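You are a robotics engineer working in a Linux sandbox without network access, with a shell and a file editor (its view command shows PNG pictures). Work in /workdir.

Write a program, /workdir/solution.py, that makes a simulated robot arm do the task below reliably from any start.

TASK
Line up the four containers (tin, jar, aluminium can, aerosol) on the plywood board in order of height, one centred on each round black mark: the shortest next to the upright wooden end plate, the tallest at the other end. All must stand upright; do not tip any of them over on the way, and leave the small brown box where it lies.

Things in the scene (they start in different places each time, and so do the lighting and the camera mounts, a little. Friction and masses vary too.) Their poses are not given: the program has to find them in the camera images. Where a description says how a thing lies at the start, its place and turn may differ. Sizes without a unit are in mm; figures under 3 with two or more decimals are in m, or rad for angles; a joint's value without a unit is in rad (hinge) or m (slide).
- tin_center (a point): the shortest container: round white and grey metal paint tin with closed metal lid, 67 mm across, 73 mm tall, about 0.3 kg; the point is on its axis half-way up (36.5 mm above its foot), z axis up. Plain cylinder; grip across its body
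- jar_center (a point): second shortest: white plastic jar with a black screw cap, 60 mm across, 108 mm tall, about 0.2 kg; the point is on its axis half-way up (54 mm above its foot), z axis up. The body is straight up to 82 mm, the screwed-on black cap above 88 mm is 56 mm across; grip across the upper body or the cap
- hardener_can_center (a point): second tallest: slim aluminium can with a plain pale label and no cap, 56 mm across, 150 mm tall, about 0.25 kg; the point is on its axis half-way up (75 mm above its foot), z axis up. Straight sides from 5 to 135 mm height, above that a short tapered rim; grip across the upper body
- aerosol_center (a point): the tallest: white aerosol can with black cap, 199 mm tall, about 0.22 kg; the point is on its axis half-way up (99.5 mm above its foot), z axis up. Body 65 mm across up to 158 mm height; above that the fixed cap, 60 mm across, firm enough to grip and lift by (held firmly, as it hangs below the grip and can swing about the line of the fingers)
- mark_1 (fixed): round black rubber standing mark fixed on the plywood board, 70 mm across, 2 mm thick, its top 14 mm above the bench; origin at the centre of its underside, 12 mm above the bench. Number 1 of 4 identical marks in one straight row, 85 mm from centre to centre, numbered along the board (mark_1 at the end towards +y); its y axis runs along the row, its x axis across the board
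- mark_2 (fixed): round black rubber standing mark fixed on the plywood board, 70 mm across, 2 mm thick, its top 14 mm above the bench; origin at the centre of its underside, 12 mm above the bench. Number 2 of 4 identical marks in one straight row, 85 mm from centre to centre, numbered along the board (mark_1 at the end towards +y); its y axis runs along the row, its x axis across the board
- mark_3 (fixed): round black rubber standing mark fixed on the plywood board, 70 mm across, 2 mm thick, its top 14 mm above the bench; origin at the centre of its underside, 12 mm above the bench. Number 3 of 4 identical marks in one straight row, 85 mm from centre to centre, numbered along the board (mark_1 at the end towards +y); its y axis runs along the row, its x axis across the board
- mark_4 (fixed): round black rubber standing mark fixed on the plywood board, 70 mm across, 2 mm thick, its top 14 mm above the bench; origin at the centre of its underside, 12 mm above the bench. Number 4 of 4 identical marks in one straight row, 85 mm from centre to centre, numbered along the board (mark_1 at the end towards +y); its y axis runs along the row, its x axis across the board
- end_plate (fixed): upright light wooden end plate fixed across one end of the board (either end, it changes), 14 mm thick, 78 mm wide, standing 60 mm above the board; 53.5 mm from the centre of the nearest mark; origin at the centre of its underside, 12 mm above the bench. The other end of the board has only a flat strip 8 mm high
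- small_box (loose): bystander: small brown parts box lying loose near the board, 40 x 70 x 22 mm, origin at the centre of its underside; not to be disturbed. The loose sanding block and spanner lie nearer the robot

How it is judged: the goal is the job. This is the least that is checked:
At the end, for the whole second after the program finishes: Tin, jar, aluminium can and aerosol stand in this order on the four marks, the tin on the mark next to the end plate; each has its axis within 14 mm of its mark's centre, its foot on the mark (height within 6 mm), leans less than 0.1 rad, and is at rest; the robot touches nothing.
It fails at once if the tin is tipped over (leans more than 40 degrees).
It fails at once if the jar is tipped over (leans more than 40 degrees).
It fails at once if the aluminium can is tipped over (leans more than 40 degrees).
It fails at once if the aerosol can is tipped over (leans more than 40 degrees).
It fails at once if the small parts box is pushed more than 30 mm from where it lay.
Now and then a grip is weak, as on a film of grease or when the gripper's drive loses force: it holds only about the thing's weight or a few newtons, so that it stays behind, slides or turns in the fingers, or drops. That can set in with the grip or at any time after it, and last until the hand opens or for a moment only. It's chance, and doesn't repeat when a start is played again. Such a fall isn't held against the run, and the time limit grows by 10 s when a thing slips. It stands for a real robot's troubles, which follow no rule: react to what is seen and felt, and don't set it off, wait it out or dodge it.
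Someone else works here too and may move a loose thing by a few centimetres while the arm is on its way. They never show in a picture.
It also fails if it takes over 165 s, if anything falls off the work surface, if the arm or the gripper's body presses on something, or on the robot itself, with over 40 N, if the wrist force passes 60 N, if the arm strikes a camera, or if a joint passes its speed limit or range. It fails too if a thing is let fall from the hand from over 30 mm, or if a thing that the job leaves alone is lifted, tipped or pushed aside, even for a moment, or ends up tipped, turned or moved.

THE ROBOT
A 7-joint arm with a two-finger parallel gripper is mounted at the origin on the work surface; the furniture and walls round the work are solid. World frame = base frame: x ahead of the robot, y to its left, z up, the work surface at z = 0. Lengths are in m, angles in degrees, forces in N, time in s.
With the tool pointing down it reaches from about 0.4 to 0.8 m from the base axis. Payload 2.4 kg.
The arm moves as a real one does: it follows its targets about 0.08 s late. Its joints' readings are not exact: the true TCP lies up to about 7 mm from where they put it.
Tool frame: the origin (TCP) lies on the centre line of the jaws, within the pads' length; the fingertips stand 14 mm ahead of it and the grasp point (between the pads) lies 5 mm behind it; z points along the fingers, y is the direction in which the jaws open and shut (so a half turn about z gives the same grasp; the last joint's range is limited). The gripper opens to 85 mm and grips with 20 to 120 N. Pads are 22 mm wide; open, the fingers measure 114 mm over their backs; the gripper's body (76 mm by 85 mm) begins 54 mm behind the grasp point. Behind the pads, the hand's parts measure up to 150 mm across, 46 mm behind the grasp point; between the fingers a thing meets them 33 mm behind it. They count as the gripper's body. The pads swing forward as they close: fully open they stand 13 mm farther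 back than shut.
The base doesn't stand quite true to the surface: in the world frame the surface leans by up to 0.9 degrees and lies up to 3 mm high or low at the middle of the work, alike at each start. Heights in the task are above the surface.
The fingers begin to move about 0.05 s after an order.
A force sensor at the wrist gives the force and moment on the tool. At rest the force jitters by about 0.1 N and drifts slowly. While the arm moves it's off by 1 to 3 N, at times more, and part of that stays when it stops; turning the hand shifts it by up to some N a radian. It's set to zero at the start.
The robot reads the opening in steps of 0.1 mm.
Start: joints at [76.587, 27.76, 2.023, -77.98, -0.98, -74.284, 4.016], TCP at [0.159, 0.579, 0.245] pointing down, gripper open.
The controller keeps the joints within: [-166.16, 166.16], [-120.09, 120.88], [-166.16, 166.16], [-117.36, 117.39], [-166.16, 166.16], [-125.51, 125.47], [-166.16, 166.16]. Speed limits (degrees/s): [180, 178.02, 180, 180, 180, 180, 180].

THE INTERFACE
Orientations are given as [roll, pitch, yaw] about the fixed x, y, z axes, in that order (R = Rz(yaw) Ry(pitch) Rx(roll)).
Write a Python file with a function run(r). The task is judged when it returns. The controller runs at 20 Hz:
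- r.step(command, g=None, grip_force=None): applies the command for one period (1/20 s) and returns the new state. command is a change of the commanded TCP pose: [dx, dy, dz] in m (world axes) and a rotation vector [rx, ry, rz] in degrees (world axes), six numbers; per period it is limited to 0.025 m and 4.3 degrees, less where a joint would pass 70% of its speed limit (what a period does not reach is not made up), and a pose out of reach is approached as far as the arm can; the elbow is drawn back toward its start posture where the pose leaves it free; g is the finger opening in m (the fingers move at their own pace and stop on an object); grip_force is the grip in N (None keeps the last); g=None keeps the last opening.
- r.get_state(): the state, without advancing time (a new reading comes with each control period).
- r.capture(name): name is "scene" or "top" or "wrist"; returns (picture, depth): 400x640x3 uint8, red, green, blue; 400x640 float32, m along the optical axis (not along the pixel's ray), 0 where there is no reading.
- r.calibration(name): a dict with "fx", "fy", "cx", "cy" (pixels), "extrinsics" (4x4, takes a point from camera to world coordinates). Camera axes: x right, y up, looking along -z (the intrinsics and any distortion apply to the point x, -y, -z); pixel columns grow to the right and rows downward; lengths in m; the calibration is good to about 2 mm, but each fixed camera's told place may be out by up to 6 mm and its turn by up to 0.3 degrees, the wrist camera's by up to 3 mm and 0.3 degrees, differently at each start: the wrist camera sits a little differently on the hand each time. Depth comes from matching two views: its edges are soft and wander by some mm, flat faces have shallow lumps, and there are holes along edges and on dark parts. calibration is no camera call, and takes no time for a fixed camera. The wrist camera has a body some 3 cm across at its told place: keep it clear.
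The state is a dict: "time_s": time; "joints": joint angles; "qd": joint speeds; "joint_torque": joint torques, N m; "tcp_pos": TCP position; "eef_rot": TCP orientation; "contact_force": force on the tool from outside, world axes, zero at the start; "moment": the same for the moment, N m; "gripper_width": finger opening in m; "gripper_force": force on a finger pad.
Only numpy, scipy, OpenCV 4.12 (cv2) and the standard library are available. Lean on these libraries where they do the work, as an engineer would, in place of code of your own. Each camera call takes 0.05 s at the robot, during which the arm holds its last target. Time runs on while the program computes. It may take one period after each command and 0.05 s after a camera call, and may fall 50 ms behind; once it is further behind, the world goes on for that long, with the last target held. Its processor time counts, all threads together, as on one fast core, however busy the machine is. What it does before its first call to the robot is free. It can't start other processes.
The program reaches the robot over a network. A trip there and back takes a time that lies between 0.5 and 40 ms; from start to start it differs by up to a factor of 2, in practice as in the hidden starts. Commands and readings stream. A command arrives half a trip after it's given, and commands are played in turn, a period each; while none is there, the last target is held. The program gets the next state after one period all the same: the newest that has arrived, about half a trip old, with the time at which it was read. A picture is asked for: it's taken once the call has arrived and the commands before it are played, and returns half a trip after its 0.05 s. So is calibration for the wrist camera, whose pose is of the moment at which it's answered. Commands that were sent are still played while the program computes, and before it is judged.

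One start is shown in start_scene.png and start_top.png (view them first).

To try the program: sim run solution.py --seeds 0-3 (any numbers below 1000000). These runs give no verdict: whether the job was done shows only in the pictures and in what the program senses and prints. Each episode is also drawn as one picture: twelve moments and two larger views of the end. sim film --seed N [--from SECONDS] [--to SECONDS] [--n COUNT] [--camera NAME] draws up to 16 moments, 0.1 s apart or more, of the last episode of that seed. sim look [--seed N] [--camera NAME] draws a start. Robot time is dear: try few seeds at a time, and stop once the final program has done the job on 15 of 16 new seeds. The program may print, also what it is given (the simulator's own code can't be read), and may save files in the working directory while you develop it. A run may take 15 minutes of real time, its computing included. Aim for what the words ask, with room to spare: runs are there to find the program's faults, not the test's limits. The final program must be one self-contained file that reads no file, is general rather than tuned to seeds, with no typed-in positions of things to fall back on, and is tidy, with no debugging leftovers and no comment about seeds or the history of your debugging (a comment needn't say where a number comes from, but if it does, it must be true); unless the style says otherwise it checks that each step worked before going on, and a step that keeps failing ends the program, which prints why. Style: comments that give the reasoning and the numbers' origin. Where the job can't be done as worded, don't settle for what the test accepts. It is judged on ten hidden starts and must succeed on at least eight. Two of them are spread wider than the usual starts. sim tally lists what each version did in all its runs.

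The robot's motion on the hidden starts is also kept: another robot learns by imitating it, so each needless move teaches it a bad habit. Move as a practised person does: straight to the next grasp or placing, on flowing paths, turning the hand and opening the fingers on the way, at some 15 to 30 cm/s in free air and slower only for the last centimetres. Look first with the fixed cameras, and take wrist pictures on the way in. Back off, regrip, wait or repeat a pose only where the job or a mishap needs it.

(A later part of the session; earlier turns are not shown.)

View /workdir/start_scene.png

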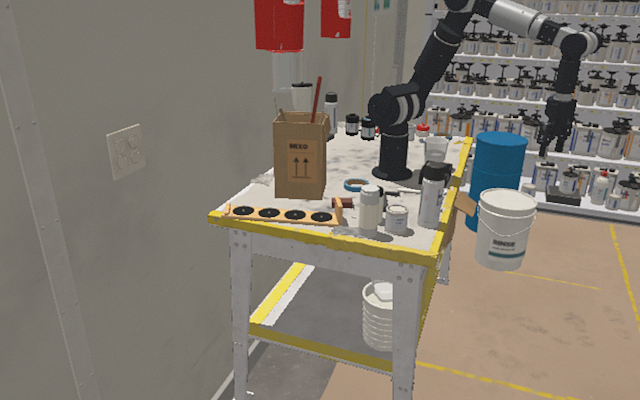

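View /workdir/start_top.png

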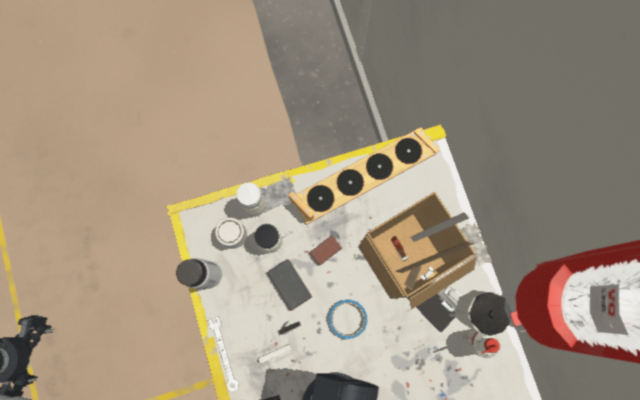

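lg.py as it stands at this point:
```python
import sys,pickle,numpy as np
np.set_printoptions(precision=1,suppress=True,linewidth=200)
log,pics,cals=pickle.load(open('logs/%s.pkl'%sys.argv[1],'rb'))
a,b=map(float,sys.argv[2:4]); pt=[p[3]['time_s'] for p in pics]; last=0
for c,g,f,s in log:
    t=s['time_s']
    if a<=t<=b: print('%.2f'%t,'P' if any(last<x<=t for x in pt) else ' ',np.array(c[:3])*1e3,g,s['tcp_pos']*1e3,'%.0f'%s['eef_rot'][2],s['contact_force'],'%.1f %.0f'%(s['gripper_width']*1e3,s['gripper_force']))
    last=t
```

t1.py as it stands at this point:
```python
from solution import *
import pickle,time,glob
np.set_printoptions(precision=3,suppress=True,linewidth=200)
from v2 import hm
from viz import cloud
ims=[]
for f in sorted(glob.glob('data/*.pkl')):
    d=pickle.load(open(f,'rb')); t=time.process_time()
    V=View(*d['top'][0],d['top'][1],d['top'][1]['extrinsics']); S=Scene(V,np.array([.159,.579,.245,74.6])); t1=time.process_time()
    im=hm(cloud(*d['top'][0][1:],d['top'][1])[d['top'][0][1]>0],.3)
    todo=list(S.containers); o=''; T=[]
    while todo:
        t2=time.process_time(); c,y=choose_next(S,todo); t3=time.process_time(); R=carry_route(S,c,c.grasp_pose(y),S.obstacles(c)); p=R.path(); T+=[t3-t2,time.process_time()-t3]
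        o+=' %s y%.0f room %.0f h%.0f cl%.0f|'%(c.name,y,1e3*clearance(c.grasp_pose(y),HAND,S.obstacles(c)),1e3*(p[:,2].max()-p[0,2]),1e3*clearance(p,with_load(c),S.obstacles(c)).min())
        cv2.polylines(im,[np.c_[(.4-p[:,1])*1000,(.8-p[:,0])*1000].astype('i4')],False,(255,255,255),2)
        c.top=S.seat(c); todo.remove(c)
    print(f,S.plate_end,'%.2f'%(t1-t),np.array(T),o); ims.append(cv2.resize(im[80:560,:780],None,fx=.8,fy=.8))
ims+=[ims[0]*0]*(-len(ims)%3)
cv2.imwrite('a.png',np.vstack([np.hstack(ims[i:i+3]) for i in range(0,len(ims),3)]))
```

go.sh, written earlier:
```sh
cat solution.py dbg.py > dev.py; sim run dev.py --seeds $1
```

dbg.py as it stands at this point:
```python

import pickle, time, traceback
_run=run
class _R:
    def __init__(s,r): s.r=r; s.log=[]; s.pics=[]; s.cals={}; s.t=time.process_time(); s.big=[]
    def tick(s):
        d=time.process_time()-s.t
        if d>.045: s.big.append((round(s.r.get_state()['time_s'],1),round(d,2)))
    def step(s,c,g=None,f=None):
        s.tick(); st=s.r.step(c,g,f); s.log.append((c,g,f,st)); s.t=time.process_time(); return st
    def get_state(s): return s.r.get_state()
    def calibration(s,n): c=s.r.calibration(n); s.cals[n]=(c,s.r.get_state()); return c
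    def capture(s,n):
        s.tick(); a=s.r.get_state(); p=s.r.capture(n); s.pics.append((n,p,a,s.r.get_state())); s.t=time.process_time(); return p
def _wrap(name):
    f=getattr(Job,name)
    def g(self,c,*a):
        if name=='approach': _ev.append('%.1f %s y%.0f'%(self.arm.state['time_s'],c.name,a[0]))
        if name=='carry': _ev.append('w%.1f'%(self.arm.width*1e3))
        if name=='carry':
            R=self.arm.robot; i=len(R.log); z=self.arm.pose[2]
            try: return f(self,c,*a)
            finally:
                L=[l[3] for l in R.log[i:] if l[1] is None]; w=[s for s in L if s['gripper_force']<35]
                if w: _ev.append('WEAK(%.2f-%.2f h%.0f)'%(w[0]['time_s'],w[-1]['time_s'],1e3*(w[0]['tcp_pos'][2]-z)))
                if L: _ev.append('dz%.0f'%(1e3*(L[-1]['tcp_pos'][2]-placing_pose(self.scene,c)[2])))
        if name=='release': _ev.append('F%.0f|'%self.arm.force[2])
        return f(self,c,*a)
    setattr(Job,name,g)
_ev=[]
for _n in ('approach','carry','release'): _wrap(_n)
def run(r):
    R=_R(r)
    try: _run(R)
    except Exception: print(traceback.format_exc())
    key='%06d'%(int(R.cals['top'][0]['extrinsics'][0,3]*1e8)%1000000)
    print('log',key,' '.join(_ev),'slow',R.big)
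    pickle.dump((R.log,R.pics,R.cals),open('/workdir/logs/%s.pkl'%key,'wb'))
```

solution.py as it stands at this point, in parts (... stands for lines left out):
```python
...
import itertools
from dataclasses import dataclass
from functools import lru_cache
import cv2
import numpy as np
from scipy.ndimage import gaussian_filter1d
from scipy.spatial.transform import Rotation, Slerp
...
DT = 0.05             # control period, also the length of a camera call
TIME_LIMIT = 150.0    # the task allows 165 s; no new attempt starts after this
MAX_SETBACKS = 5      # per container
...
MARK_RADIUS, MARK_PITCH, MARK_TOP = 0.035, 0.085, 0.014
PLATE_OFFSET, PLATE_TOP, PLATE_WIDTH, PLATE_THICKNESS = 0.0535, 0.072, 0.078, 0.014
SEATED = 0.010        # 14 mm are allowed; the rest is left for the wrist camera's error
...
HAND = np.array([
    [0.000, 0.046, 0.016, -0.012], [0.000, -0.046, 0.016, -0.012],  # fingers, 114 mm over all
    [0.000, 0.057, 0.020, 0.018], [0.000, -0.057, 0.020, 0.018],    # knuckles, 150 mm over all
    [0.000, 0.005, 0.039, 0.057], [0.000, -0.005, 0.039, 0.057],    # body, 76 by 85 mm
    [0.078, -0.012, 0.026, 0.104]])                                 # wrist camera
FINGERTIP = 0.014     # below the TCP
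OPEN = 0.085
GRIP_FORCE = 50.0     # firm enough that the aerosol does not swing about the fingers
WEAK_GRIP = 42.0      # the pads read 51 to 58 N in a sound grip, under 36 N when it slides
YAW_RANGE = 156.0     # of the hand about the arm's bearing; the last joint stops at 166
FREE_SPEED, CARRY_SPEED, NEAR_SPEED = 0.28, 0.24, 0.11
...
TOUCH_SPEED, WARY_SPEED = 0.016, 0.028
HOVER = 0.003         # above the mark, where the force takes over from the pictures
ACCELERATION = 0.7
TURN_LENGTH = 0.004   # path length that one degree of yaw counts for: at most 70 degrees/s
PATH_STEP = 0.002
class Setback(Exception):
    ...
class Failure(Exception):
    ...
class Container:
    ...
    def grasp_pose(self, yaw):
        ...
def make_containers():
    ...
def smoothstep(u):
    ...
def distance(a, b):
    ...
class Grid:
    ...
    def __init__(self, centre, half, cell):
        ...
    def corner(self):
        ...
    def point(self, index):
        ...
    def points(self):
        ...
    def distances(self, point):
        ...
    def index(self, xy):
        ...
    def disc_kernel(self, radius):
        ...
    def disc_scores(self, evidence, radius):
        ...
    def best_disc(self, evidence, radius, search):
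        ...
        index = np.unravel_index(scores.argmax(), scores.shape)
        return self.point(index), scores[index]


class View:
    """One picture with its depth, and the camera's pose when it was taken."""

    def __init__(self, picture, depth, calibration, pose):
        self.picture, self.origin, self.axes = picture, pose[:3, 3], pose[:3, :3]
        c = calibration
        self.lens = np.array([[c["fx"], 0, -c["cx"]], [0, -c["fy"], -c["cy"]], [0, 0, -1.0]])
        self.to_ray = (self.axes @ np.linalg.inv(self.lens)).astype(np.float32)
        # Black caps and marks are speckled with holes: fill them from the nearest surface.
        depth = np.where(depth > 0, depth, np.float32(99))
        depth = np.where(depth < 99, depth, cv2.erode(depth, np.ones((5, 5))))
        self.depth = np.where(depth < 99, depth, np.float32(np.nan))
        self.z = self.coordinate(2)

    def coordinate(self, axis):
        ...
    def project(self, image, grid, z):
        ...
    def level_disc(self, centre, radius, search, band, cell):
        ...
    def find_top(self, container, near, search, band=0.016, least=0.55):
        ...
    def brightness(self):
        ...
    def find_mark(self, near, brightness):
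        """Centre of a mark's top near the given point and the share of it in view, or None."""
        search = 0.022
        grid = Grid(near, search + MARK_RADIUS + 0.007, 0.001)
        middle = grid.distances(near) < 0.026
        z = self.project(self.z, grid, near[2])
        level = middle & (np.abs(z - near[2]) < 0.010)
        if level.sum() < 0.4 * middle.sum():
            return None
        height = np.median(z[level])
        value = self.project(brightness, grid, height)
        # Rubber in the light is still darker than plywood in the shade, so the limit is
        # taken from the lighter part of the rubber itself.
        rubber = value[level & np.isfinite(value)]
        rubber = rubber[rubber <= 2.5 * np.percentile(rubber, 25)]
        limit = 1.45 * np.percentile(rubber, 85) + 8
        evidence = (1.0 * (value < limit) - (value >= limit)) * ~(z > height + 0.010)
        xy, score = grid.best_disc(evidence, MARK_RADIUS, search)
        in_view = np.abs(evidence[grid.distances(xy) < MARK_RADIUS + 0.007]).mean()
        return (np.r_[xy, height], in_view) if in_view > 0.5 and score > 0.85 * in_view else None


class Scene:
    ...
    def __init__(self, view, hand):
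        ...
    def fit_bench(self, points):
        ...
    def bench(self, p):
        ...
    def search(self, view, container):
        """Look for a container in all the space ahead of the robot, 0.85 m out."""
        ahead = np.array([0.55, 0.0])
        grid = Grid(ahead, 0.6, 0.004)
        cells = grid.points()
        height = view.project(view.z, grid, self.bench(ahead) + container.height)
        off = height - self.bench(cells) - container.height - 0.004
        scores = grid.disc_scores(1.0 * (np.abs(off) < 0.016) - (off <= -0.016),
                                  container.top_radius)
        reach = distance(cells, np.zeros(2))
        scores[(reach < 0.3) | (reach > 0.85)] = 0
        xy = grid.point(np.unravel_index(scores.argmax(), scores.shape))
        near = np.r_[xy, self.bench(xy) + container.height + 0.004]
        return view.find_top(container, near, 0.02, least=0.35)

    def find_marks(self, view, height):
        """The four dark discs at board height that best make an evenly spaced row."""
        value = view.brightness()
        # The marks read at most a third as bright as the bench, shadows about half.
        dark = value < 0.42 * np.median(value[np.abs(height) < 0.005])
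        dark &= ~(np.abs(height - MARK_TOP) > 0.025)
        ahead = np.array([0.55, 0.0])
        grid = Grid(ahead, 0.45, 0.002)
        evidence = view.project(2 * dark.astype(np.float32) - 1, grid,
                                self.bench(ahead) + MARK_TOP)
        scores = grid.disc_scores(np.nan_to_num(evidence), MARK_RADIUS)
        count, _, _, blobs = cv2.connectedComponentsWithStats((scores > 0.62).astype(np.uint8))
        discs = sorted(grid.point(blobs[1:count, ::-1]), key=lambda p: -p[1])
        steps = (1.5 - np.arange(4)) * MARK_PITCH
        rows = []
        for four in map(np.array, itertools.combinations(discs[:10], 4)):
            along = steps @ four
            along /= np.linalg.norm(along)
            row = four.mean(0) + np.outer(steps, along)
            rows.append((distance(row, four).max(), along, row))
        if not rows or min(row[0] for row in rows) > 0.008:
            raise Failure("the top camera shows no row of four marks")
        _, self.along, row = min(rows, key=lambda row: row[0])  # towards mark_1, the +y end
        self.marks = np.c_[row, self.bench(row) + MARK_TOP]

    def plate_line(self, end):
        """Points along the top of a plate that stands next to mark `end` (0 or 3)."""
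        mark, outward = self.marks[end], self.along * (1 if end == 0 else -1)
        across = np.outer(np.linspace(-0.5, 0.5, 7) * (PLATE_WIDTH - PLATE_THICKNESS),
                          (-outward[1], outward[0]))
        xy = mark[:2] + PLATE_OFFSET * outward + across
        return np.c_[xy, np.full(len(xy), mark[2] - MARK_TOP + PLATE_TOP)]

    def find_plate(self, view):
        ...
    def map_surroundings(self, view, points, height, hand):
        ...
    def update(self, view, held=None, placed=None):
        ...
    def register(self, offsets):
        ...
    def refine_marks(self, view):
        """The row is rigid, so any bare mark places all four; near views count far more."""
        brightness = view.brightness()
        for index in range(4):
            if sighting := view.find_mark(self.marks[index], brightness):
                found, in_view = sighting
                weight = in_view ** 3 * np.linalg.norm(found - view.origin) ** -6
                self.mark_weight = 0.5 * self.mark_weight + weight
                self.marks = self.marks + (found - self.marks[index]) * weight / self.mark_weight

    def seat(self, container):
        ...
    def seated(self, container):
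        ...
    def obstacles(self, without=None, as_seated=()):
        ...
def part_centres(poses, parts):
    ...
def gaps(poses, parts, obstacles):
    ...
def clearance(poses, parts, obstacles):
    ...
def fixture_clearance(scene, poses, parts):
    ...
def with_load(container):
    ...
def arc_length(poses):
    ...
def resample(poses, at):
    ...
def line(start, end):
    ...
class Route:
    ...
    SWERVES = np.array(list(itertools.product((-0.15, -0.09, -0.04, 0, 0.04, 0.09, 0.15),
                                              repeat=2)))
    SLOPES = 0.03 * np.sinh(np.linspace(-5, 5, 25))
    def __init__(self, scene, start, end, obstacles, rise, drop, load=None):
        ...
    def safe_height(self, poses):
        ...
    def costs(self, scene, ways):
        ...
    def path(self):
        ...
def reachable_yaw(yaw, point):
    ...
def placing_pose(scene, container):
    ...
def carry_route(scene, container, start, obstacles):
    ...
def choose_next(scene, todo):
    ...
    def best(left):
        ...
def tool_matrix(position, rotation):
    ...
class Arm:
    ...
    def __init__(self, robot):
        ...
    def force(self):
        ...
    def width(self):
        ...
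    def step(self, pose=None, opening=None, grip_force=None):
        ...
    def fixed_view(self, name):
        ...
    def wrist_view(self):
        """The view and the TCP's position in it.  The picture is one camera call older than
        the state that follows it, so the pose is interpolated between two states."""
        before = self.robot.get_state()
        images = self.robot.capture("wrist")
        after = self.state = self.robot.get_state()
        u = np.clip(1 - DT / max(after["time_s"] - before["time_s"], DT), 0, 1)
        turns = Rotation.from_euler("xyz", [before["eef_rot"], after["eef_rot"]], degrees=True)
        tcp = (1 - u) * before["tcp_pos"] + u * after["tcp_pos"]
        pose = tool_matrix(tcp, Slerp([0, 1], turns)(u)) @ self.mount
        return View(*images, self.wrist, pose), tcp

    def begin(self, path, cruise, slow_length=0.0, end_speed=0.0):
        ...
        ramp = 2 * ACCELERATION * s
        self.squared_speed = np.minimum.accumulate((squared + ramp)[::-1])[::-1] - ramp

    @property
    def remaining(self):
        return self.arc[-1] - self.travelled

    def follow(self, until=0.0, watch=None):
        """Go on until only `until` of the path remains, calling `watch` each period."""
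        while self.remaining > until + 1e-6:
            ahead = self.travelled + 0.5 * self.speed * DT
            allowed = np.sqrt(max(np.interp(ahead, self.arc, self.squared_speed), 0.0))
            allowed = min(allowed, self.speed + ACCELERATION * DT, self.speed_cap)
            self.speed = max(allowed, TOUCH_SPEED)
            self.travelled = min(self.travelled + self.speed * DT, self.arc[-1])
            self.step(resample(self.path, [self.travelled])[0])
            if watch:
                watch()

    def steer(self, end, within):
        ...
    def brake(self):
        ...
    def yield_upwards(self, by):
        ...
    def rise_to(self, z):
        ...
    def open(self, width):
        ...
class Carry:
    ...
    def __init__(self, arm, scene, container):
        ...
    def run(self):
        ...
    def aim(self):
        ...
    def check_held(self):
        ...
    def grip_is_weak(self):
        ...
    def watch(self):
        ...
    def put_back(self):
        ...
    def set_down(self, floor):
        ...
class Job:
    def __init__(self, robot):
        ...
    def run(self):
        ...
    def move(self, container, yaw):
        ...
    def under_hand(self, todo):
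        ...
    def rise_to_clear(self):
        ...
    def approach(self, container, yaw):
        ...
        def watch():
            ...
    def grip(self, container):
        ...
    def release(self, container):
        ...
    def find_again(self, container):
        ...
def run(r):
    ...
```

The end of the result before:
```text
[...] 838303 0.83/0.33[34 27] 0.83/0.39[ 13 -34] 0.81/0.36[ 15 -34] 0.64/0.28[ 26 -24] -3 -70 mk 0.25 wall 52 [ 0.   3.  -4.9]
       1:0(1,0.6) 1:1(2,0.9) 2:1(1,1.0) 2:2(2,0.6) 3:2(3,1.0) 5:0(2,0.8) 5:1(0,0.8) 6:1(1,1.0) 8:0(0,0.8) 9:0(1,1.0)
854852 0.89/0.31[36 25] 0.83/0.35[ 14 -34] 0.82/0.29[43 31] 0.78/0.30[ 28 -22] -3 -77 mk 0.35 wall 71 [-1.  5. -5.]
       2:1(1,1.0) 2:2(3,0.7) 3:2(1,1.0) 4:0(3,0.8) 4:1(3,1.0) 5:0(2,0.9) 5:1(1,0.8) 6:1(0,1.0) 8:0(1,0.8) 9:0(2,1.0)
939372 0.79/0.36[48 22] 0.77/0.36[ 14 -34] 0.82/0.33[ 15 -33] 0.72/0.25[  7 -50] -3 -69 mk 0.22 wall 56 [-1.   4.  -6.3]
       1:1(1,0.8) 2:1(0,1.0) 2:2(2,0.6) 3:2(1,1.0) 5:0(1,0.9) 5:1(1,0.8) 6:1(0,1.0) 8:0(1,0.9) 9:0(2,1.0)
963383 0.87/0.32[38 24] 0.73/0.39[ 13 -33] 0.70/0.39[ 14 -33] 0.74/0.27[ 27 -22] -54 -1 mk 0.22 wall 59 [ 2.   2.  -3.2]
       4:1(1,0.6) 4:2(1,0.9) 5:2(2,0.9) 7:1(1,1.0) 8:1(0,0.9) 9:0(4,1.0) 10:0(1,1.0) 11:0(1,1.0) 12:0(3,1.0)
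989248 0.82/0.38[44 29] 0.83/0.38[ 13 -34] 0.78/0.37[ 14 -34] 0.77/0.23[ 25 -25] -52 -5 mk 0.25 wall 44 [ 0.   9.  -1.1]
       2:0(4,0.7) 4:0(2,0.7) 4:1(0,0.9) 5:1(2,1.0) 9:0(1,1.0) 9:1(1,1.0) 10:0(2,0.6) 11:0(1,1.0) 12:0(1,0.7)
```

```bash
cd /workdir; cat > t3.py <<'E'
import glob,pickle,numpy as np,cv2
log,pics,cals=pickle.load(open('logs/469900.pkl','rb'))
ims=[pics[k][1][0][...,::-1] for k in (2,3,5,8)]
print(pics[3][1][0][20:200:6,330].tolist())
log,pics,cals=pickle.load(open('logs/819629.pkl','rb'))
ims+=[pics[k][1][0][...,::-1] for k in (4,5)]
cv2.imwrite('a.png',np.vstack([np.hstack(ims[:3]),np.hstack(ims[3:])]))
for f in sorted(glob.glob('logs/*.pkl')):
    log,pics,cals=pickle.load(open(f,'rb')); print(f,[round(1e3*(b['time_s']-a['time_s'])) for n,p,a,b in pics], np.unique(np.diff([l[3]['time_s'] for l in log]).round(3))[:5])
E
python3 t3.py; python3 lg.py 819629 9.3 10.6
```

View /workdir/a.png

```text
[[237, 217, 159], [45, 45, 47], [47, 46, 48], [48, 47, 47], [49, 47, 49], [49, 47, 48], [48, 48, 47], [49, 48, 50], [49, 47, 49], [49, 48, 47], [48, 48, 49], [49, 49, 51], [49, 48, 49], [49, 47, 49], [48, 46, 49], [36, 38, 43], [239, 219, 161], [239, 219, 162], [239, 219, 162], [178, 150, 111], [145, 145, 143], [147, 146, 148], [146, 146, 148], [148, 147, 149], [149, 148, 149], [149, 149, 150], [148, 148, 149], [145, 143, 144], [149, 148, 146], [151, 149, 148]]
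logs/026177.pkl [83, 75, 83, 75, 83, 75, 83, 75, 83, 75, 83, 75, 83, 75] [0.05  0.125 0.133 0.183]
logs/258329.pkl [83, 83, 75, 83, 83, 75, 83, 83, 75, 83, 75, 83, 83, 75, 83] [0.05  0.125 0.133]
logs/280067.pkl [83, 100, 92, 100, 92, 100, 92, 100, 92, 100, 92, 92, 92] [0.05  0.142 0.15  0.2  ]
logs/379493.pkl [92, 92, 92, 92, 100, 100, 92, 92, 92, 100, 100, 92, 92] [0.05  0.142 0.15  0.192]
logs/444332.pkl [83, 100, 92, 92, 92, 92, 100, 92, 92, 92, 92, 100, 92, 100] [0.05  0.142 0.15  0.192]
logs/469900.pkl [75, 83, 83, 83, 83, 83, 83, 83, 83, 83, 83, 83, 75] [0.05  0.125 0.133 0.183]
logs/501234.pkl [92, 83, 92, 83, 83, 92, 83, 83, 92, 83, 92, 83, 83, 92, 83] [0.05  0.133 0.142 0.183]
logs/561495.pkl [75, 83, 83, 83, 83, 75, 83, 83, 75, 83, 83, 83, 83, 83] [0.05  0.125 0.133 0.183]
logs/766448.pkl [83, 83, 83, 83, 92, 83, 83, 83, 83, 83, 83, 83, 83, 83, 83] [0.05  0.133 0.142]
logs/810934.pkl [75, 83, 83, 83, 83, 83, 83, 83, 83, 83, 83, 83, 83, 83, 83, 83] [0.05  0.133 0.183 0.217]
logs/819629.pkl [92, 92, 92, 92, 100, 100, 92, 92, 92, 100, 100, 92, 92] [0.05  0.142 0.15  0.192]
logs/838303.pkl [83, 83, 83, 83, 75, 83, 83, 83, 83, 75, 83, 83, 83] [0.05  0.125 0.133 0.183]
logs/854852.pkl [92, 92, 92, 92, 100, 100, 92, 92, 92, 100, 100, 92, 92] [0.05  0.142 0.15  0.192]
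logs/939372.pkl [92, 83, 92, 83, 92, 83, 83, 92, 83, 92, 83, 92, 83] [0.05  0.133 0.142 0.183]
logs/963383.pkl [75, 83, 83, 75, 75, 83, 83, 83, 75, 75, 83, 83, 75, 75, 83] [0.05  0.125 0.133 0.183 0.317]
logs/989248.pkl [92, 83, 83, 83, 92, 83, 83, 83, 92, 83, 83, 83, 92, 83, 83] [0.05  0.108 0.133 0.142]
9.31   [-6.9 11.8 -2.7] None [468.5  47.4 240. ] 109 [ 0.4 -0.2 -0. ] 85.0 0
9.36   [-6.9 11.8 -2.9] None [461.6  59.2 237.3] 109 [0.4 0.3 0.1] 85.0 0
9.41   [-6.9 11.7 -3.4] None [454.7  71.  234.6] 109 [-0.6  0.2 -0.2] 85.0 0
9.46   [-6.3 10.7 -4.2] None [447.8  82.8 231.7] 109 [-0.8  0.3 -0.6] 85.0 0
9.51   [-5.1  8.7 -5.1] None [441.1  94.5 228.5] 108 [-0.6  0.3  0.7] 85.0 0
9.66 P [-3.1  6.  -5.4] None [426.4 118.  218.1] 109 [-1.8  1.4 -1.2] 85.0 0
9.71   [-1.8  4.7 -6.7] None [426.9 118.9 217.7] 108 [-0.2 -1.3  1.1] 85.0 0
9.76   [-0.6  3.6 -8.6] None [427.4 121.9 215.2] 108 [ 0.4 -1.1  1.4] 85.0 0
9.81   [  0.3   2.4 -10.7] None [426.1 125.9 209.3] 108 [ 0.6 -0.4  1. ] 85.0 0
9.86   [ 0.4  1.1 -8.9] None [424.7 129.7 200.8] 108 [-0.2  1.1  1.3] 85.0 0
9.91   [ 0.   0.5 -7.2] None [424.2 132.6 190.7] 108 [-0.2  0.9  0.6] 85.0 0
9.96   [-0.1  0.2 -5.5] None [423.8 134.5 180.6] 108 [ 0.2  0.7 -0.2] 85.0 0
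10.01   [-0.1  0.2 -5.5] None [423.5 135.6 172.1] 108 [ 0.3  1.1 -0.9] 85.0 0
10.06   [-0.1  0.1 -5.5] None [423.3 135.9 165.5] 108 [ 0.7  0.4 -0.3] 85.0 0
10.11   [-0.   0.1 -5.5] None [423.5 135.8 160.1] 108 [-0.8 -0.2  0.8] 85.0 0
10.16   [-0.   0.  -5.5] None [423.9 135.7 154.9] 108 [-0.5 -0.9  0.4] 85.0 0
10.21   [-0.   0.  -5.5] None [424.  135.6 149.6] 108 [-0.4 -0.5  0.3] 85.0 0
10.26   [-0.   0.  -5.4] None [423.8 135.7 144.1] 108 [-0.4 -0.2  0.7] 85.0 0
10.31   [-0.   0.  -3.5] None [423.7 135.7 138.4] 108 [-0.7  0.1  0.2] 85.0 0
10.36   [-0.   0.  -1.8] None [423.4 135.7 132.9] 108 [-0.8  0.1 -0.1] 85.0 0
10.41   [-0.   0.  -0.9] None [422.9 135.6 128.5] 108 [-0.5  0.  -0.7] 85.0 0
10.46   [0. 0. 0.] 0.0 [422.6 135.6 125.9] 108 [-0.4 -0.2 -0.2] 85.0 0
10.51   [0. 0. 0.] None [422.7 135.7 124.8] 108 [-0.3  0.   0.1] 84.4 0
10.56   [0. 0. 0.] None [422.7 135.7 124.7] 108 [-0.3  0.   0.3] 78.3 0
```

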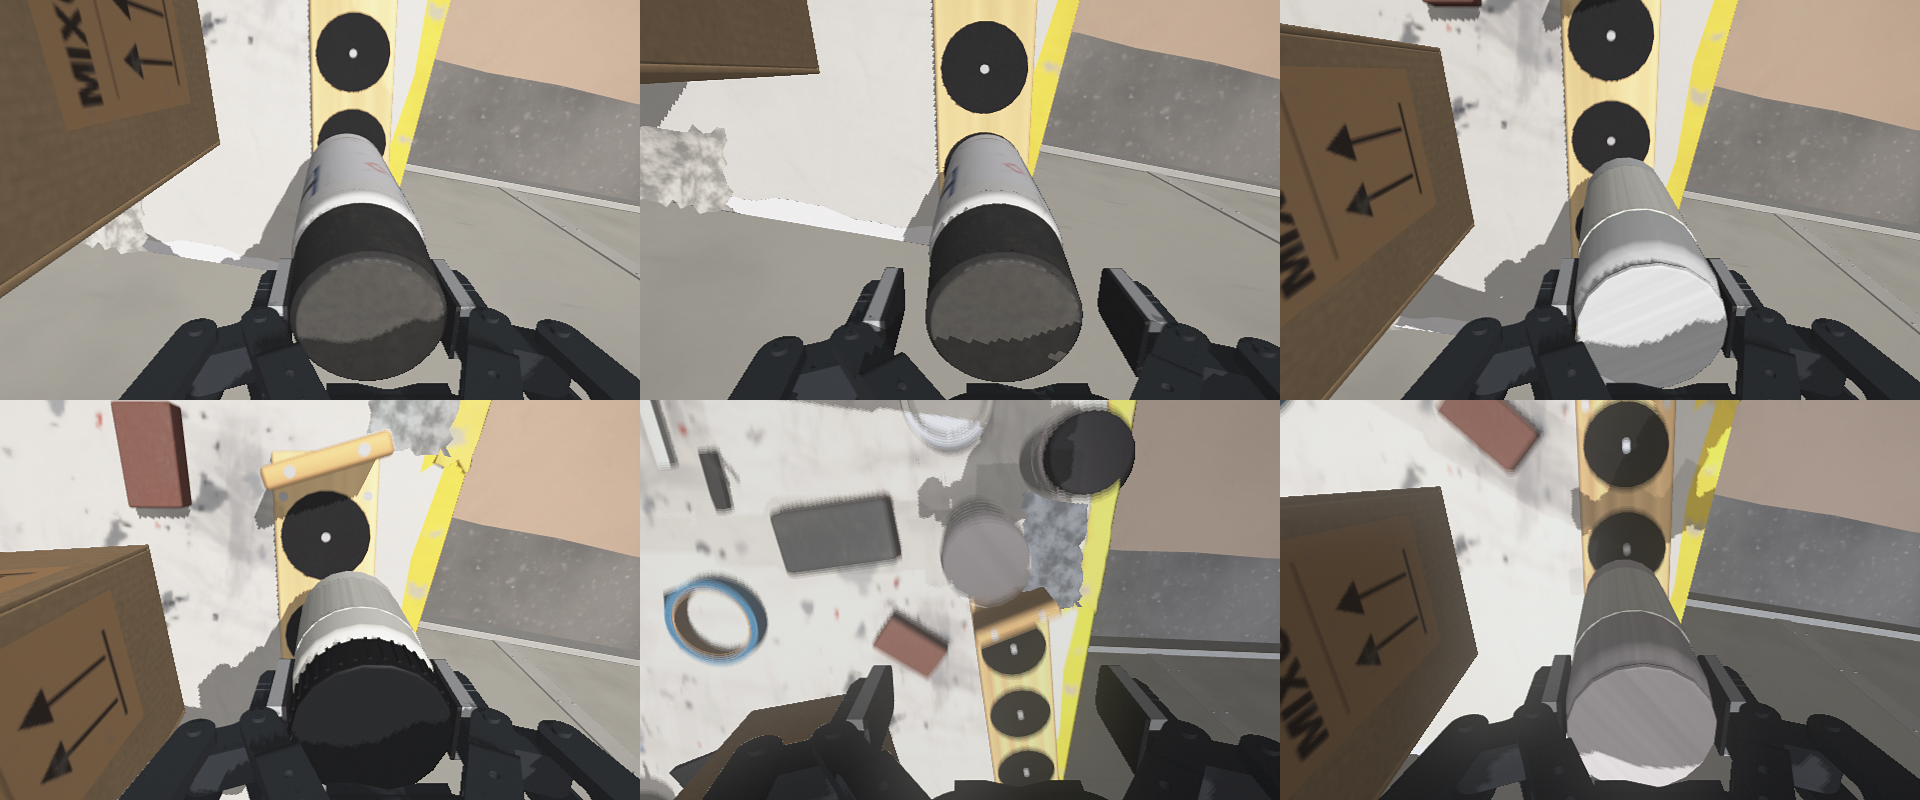

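```bash
cd /workdir; cat > ed.py <<'E'
s=open('solution.py').read()
def rep(a,b):
    global s
    assert s.count(a)==1,(s.count(a),a); s=s.replace(a,b)
def between(a,b,new):
    global s
    i=s.index(a); j=s.index(b,i); s=s[:i]+new+s[j:]
def save(): open('solution.py','w').write(s)
E
python3 - <<'E'
from ed import *
rep('''HOVER = ''','''LOOK_SPEED = 0.16     # the colour picture blurs by several millimetres at full speed
HOVER = ''')
rep('''calibration, pose):
        self.picture, self.origin, self.axes = picture, pose[:3, 3], pose[:3, :3]
''','''calibration, pose, speed=0.0):
        self.picture, self.speed = picture, speed
        self.origin, self.axes = pose[:3, 3], pose[:3, :3]
''')
rep('return View(*images, self.wrist, pose), tcp','return View(*images, self.wrist, pose, self.speed), tcp')
rep('''** -6
''','''** -6
                weight /= 1 + (view.speed / 0.1) ** 2
''')
rep('near views count far more','near, sharp views count most')
rep('level = middle & (np.abs(z - near[2]) < 0.010)','level = middle & (np.abs(z - near[2]) < 0.013)')
rep('''    def follow(self, until=0.0, watch=None):
        """Go on until only `until` of the path remains, calling `watch` each period."""
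''','''    def follow(self, until=0.0, watch=None):
        """Go on until only `until` of the path remains, calling `watch` each period.  The
        arm gets there slowly enough for a picture."""
''')
rep('''            allowed = min(allowed, self.speed + ACCELERATION * DT, self.speed_cap)
''','''            easing = np.sqrt(LOOK_SPEED ** 2
                             + 2 * ACCELERATION * max(self.arc[-1] - until - ahead, 0.0))
            allowed = min(allowed, easing, self.speed + ACCELERATION * DT, self.speed_cap)
''')
rep('''        """Look for a container in all the space ahead of the robot, 0.85 m out."""''','''        """Look for a container in all the space that the arm reaches ahead of it."""''')
rep('''        scores[(reach < 0.3) | (reach > 0.85)] = 0
''','''        scores[(reach < 0.3) | (reach > 0.85)] = 0
        # Other cans stand along the wall, beside the base; a disc there must fit far better.
        scores[np.abs(cells[..., 1]) > 1.7 * cells[..., 0]] *= 0.7
''')
between('''        value = view.brightness()
        # The marks read''','    def plate_line','''        value = view.brightness()
        bench = np.median(value[np.abs(height) < 0.005])
        low = ~(np.abs(height - MARK_TOP) > 0.025)
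        ahead = np.array([0.55, 0.0])
        grid = Grid(ahead, 0.45, 0.002)
        steps = (1.5 - np.arange(4)) * MARK_PITCH
        # The marks read 0.22 to 0.36 of the bench's brightness, depending on the light.
        for limit in (0.42, 0.52, 0.32):
            dark = (low & (value < limit * bench)).astype(np.float32)
            evidence = view.project(2 * dark - 1, grid, self.bench(ahead) + MARK_TOP)
            fits = grid.disc_scores(np.nan_to_num(evidence), MARK_RADIUS) > 0.62
            blobs = cv2.connectedComponentsWithStats(fits.astype(np.uint8))[3][1:]
            discs = sorted(grid.point(blobs[:, ::-1]), key=lambda p: -p[1])
            for four in map(np.array, itertools.combinations(discs[:12], 4)):
                along = steps @ four
                along /= np.linalg.norm(along)  # towards mark_1, the +y end
                row = four.mean(0) + np.outer(steps, along)
                if distance(row, four).max() < 0.007:
                    self.along, self.marks = along, np.c_[row, self.bench(row) + MARK_TOP]
                    return
        raise Failure("the top camera shows no row of four marks")

''')
rep('that best make an evenly','that make an evenly')
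save()
E
cat > dbg.py <<'E'

import pickle, time, traceback
_run=run
class _R:
    def __init__(s,r): s.r=r; s.log=[]; s.pics=[]; s.cals={}; s.t=time.process_time(); s.big=[]
    def tick(s):
        d=time.process_time()-s.t
        if d>.06: s.big.append((round(s.r.get_state()['time_s'],1),round(d,2)))
    def step(s,c,g=None,f=None):
        s.tick(); st=s.r.step(c,g,f); s.log.append((c,g,f,st)); s.t=time.process_time(); return st
    def get_state(s): return s.r.get_state()
    def calibration(s,n): c=s.r.calibration(n); s.cals[n]=(c,s.r.get_state()); return c
    def capture(s,n):
        s.tick(); a=s.r.get_state(); p=s.r.capture(n); s.pics.append((n,p,a,s.r.get_state())); s.t=time.process_time(); return p
_ev=[]
_a=Job.approach
def _ap(self,c,y): _ev.append('| %.1f %s y%.0f'%(self.arm.state['time_s'],c.name,y)); return _a(self,c,y)
Job.approach=_ap
_c=Carry.run
def _cr(self):
    R=self.arm.robot; i=len(R.log); z=self.arm.pose[2]
    try: return _c(self)
    finally:
        L=[l[3] for l in R.log[i:] if l[1] is None]; w=[s for s in L if s['gripper_force']<42]
        if w: _ev.append('WEAK(%.2f-%.2f h%.0f)'%(w[0]['time_s'],w[-1]['time_s'],1e3*(w[0]['tcp_pos'][2]-z)))
        if L: _ev.append('in%.0f dz%.0f F%.0f'%(1e3*self.in_hand[2],1e3*(L[-1]['tcp_pos'][2]+self.in_hand[2]-self.scene.seat(self.container)[2]),self.arm.force[2]))
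Carry.run=_cr
def run(r):
    R=_R(r)
    try: _run(R)
    except Exception: print(traceback.format_exc())
    key='%06d'%(int(R.cals['top'][0]['extrinsics'][0,3]*1e8)%1000000)
    print('log',key,' '.join(_ev),'slow',R.big)
    pickle.dump((R.log,R.pics,R.cals),open('/workdir/logs/%s.pkl'%key,'wb'))
E
OMP_NUM_THREADS=1 python3 t1.py; time sh go.sh 1,3,6,9,12,13,16,17 | grep -v drawn
```

```text
data/g00.pkl 3 0.07 [0.091 0.004 0.035 0.004 0.012 0.004 0.003 0.004]  tin y121 room 23 h185 cl11| jar y46 room 22 h109 cl21| can y121 room 132 h58 cl27| aerosol y121 room 374 h54 cl24|
data/g01.pkl 3 0.06 [0.09  0.004 0.033 0.004 0.012 0.004 0.003 0.003]  jar y27 room 19 h57 cl19| tin y117 room 17 h239 cl11| can y117 room 114 h113 cl27| aerosol y117 room 178 h55 cl25|
data/g02.pkl 0 0.06 [0.093 0.004 0.035 0.004 0.012 0.004 0.003 0.004]  aerosol y117 room 1000 h105 cl32| can y124 room 19 h105 cl14| jar y117 room 50 h109 cl18| tin y117 room 139 h110 cl10|
data/g03.pkl 0 0.06 [0.095 0.004 0.036 0.004 0.012 0.004 0.003 0.004]  aerosol y116 room 1000 h102 cl22| can y116 room 148 h133 cl14| jar y116 room 45 h107 cl18| tin y116 room 156 h109 cl10|
data/g04.pkl 3 0.06 [0.096 0.004 0.036 0.004 0.012 0.004 0.003 0.004]  tin y48 room 16 h158 cl11| jar y116 room 49 h57 cl22| can y116 room 22 h57 cl22| aerosol y116 room 340 h54 cl24|
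data/g05.pkl 3 0.06 [0.098 0.004 0.036 0.005 0.012 0.005 0.003 0.004]  tin y133 room 11 h57 cl11| jar y43 room 15 h232 cl15| can y118 room 24 h241 cl22| aerosol y118 room 246 h55 cl24|
data/g06.pkl 0 0.06 [0.098 0.005 0.037 0.004 0.012 0.004 0.003 0.004]  aerosol y119 room 1000 h147 cl23| can y119 room 85 h109 cl14| jar y119 room 48 h106 cl18| tin y119 room 87 h109 cl10|
data/g07.pkl 0 0.06 [0.098 0.004 0.037 0.004 0.013 0.004 0.003 0.004]  aerosol y119 room 1000 h104 cl39| can y119 room 64 h136 cl14| jar y119 room 77 h104 cl18| tin y119 room 231 h110 cl10|
seed 1: ran (29.24 s, 0.23 s of it while the program computed)
  peaks (forces smoothed over 0.04 s; joint_speed as a share of its limit): {'wrist_N': 17.4, 'joint_speed': 0.37}
  printed:
    Done. Distance from the marks' centres: tin 0.9 mm, jar 2.6 mm, can 5.2 mm, aerosol 1.3 mm
    log 810934 | 0.0 tin y117 in27 dz-1 F18 | 8.3 jar y35 in28 dz0 F9 | 15.7 can y117 in28 dz-0 F14 | 22.4 aerosol y117 in25 dz-1 F14 slow [(0.2, 0.16)]
seed 3: ran (33.37 s, 0.33 s of it while the program computed)
  peaks (forces smoothed over 0.04 s; joint_speed as a share of its limit): {'wrist_N': 16.22, 'joint_speed': 0.39}; upsets: ['tin was moved 25 mm at 1.8 s']
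  printed:
    2.5 s, tin: things have moved, so the grasp is planned anew
    Done. Distance from the marks' centres: tin 3.3 mm, jar 6.0 mm, can 0.9 mm, aerosol 0.9 mm
    log 989248 | 0.0 tin y121 | 2.5 jar y-29 in27 dz1 F9 | 11.6 tin y121 in28 dz-1 F11 | 19.4 can y121 in28 dz0 F17 | 25.1 aerosol y121 in25 dz-0 F14 slow [(0.3, 0.17), (2.6, 0.1)]
seed 6: ran (30.44 s, 0.23 s of it while the program computed)
  peaks (forces smoothed over 0.04 s; joint_speed as a share of its limit): {'wrist_N': 29.9, 'joint_speed': 0.35}
  printed:
    19.0 s, jar: the grip was weak, so it was put back
    Done. Distance from the marks' centres: tin 1.0 mm, jar 1.2 mm, can 0.4 mm, aerosol 2.2 mm
    log 280067 | 0.0 aerosol y119 in25 dz-2 F8 | 7.7 can y119 in28 dz-1 F12 | 13.8 jar y119 WEAK(17.57-18.62 h43) in28 dz14 F6 | 19.0 jar y119 WEAK(20.76-20.81 h88) in22 dz-1 F18 | 23.0 tin y119 in27 dz-1 F30 slow [(0.3, 0.17)]
seed 9: ran (31.11 s, 0.29 s of it while the program computed)
  peaks (forces smoothed over 0.04 s; joint_speed as a share of its limit): {'wrist_N': 16.3, 'joint_speed': 0.38}; upsets: ['tin was moved 22 mm at 2.9 s']
  printed:
    Done. Distance from the marks' centres: tin 2.1 mm, jar 2.6 mm, can 4.2 mm, aerosol 1.9 mm
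    log 258329 | 0.0 tin y145 in27 dz-2 F8 | 7.7 jar y130 in28 dz-1 F18 | 16.5 can y92 in28 dz-0 F12 | 23.2 aerosol y122 in25 dz-2 F12 slow [(0.3, 0.17)]
seed 12: ran (29.29 s, 0.17 s of it while the program computed)
  peaks (forces smoothed over 0.04 s; joint_speed as a share of its limit): {'wrist_N': 18.77, 'joint_speed': 0.24}
  printed:
    Done. Distance from the marks' centres: tin 1.7 mm, jar 3.1 mm, can 1.7 mm, aerosol 0.9 mm
    log 963383 | 0.0 tin y87 in29 dz-1 F12 | 8.2 jar y117 in28 dz-1 F20 | 15.9 can y169 in28 dz-0 F7 | 22.4 aerosol y117 in25 dz-2 F14 slow [(0.3, 0.18)]
seed 13: ran (27.55 s, 0.31 s of it while the program computed)
  peaks (forces smoothed over 0.04 s; joint_speed as a share of its limit): {'wrist_N': 23.01, 'joint_speed': 0.34}; upsets: ['tin was moved 32 mm at 2.3 s']
  printed:
    Done. Distance from the marks' centres: tin 1.1 mm, jar 0.8 mm, can 3.3 mm, aerosol 1.5 mm
    log 854852 | 0.0 aerosol y117 in25 dz-3 F10 | 7.5 can y117 in28 dz-1 F12 | 13.8 jar y117 in28 dz-1 F17 | 20.2 tin y117 in28 dz-1 F24 slow [(0.3, 0.17), (7.5, 0.06)]
seed 16: ran (28.42 s, 0.24 s of it while the program computed)
  peaks (forces smoothed over 0.04 s; joint_speed as a share of its limit): {'wrist_N': 23.92, 'joint_speed': 0.38}; upsets: ['tin was moved 20 mm at 2.6 s']
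  printed:
    Done. Distance from the marks' centres: tin 0.5 mm, jar 1.9 mm, can 2.2 mm, aerosol 2.3 mm
    log 249143 | 0.0 aerosol y118 in26 dz-2 F10 | 7.4 can y118 in29 dz-0 F7 | 14.7 jar y43 in28 dz0 F15 | 21.4 tin y118 in28 dz-0 F26 slow [(0.3, 0.17)]
seed 17: ran (28.23 s, 0.23 s of it while the program computed)
  peaks (forces smoothed over 0.04 s; joint_speed as a share of its limit): {'wrist_N': 16.68, 'joint_speed': 0.34}
  printed:
    Done. Distance from the marks' centres: tin 1.7 mm, jar 1.5 mm, can 4.3 mm, aerosol 0.9 mm
    log 533762 | 0.0 tin y118 in28 dz-1 F17 | 7.7 jar y118 in27 dz-0 F14 | 15.5 can y148 in27 dz0 F12 | 21.4 aerosol y118 in25 dz-1 F13 slow [(0.3, 0.18)]
8 run

real	1m52.126s
user	0m0.023s
sys	0m0.019s
```

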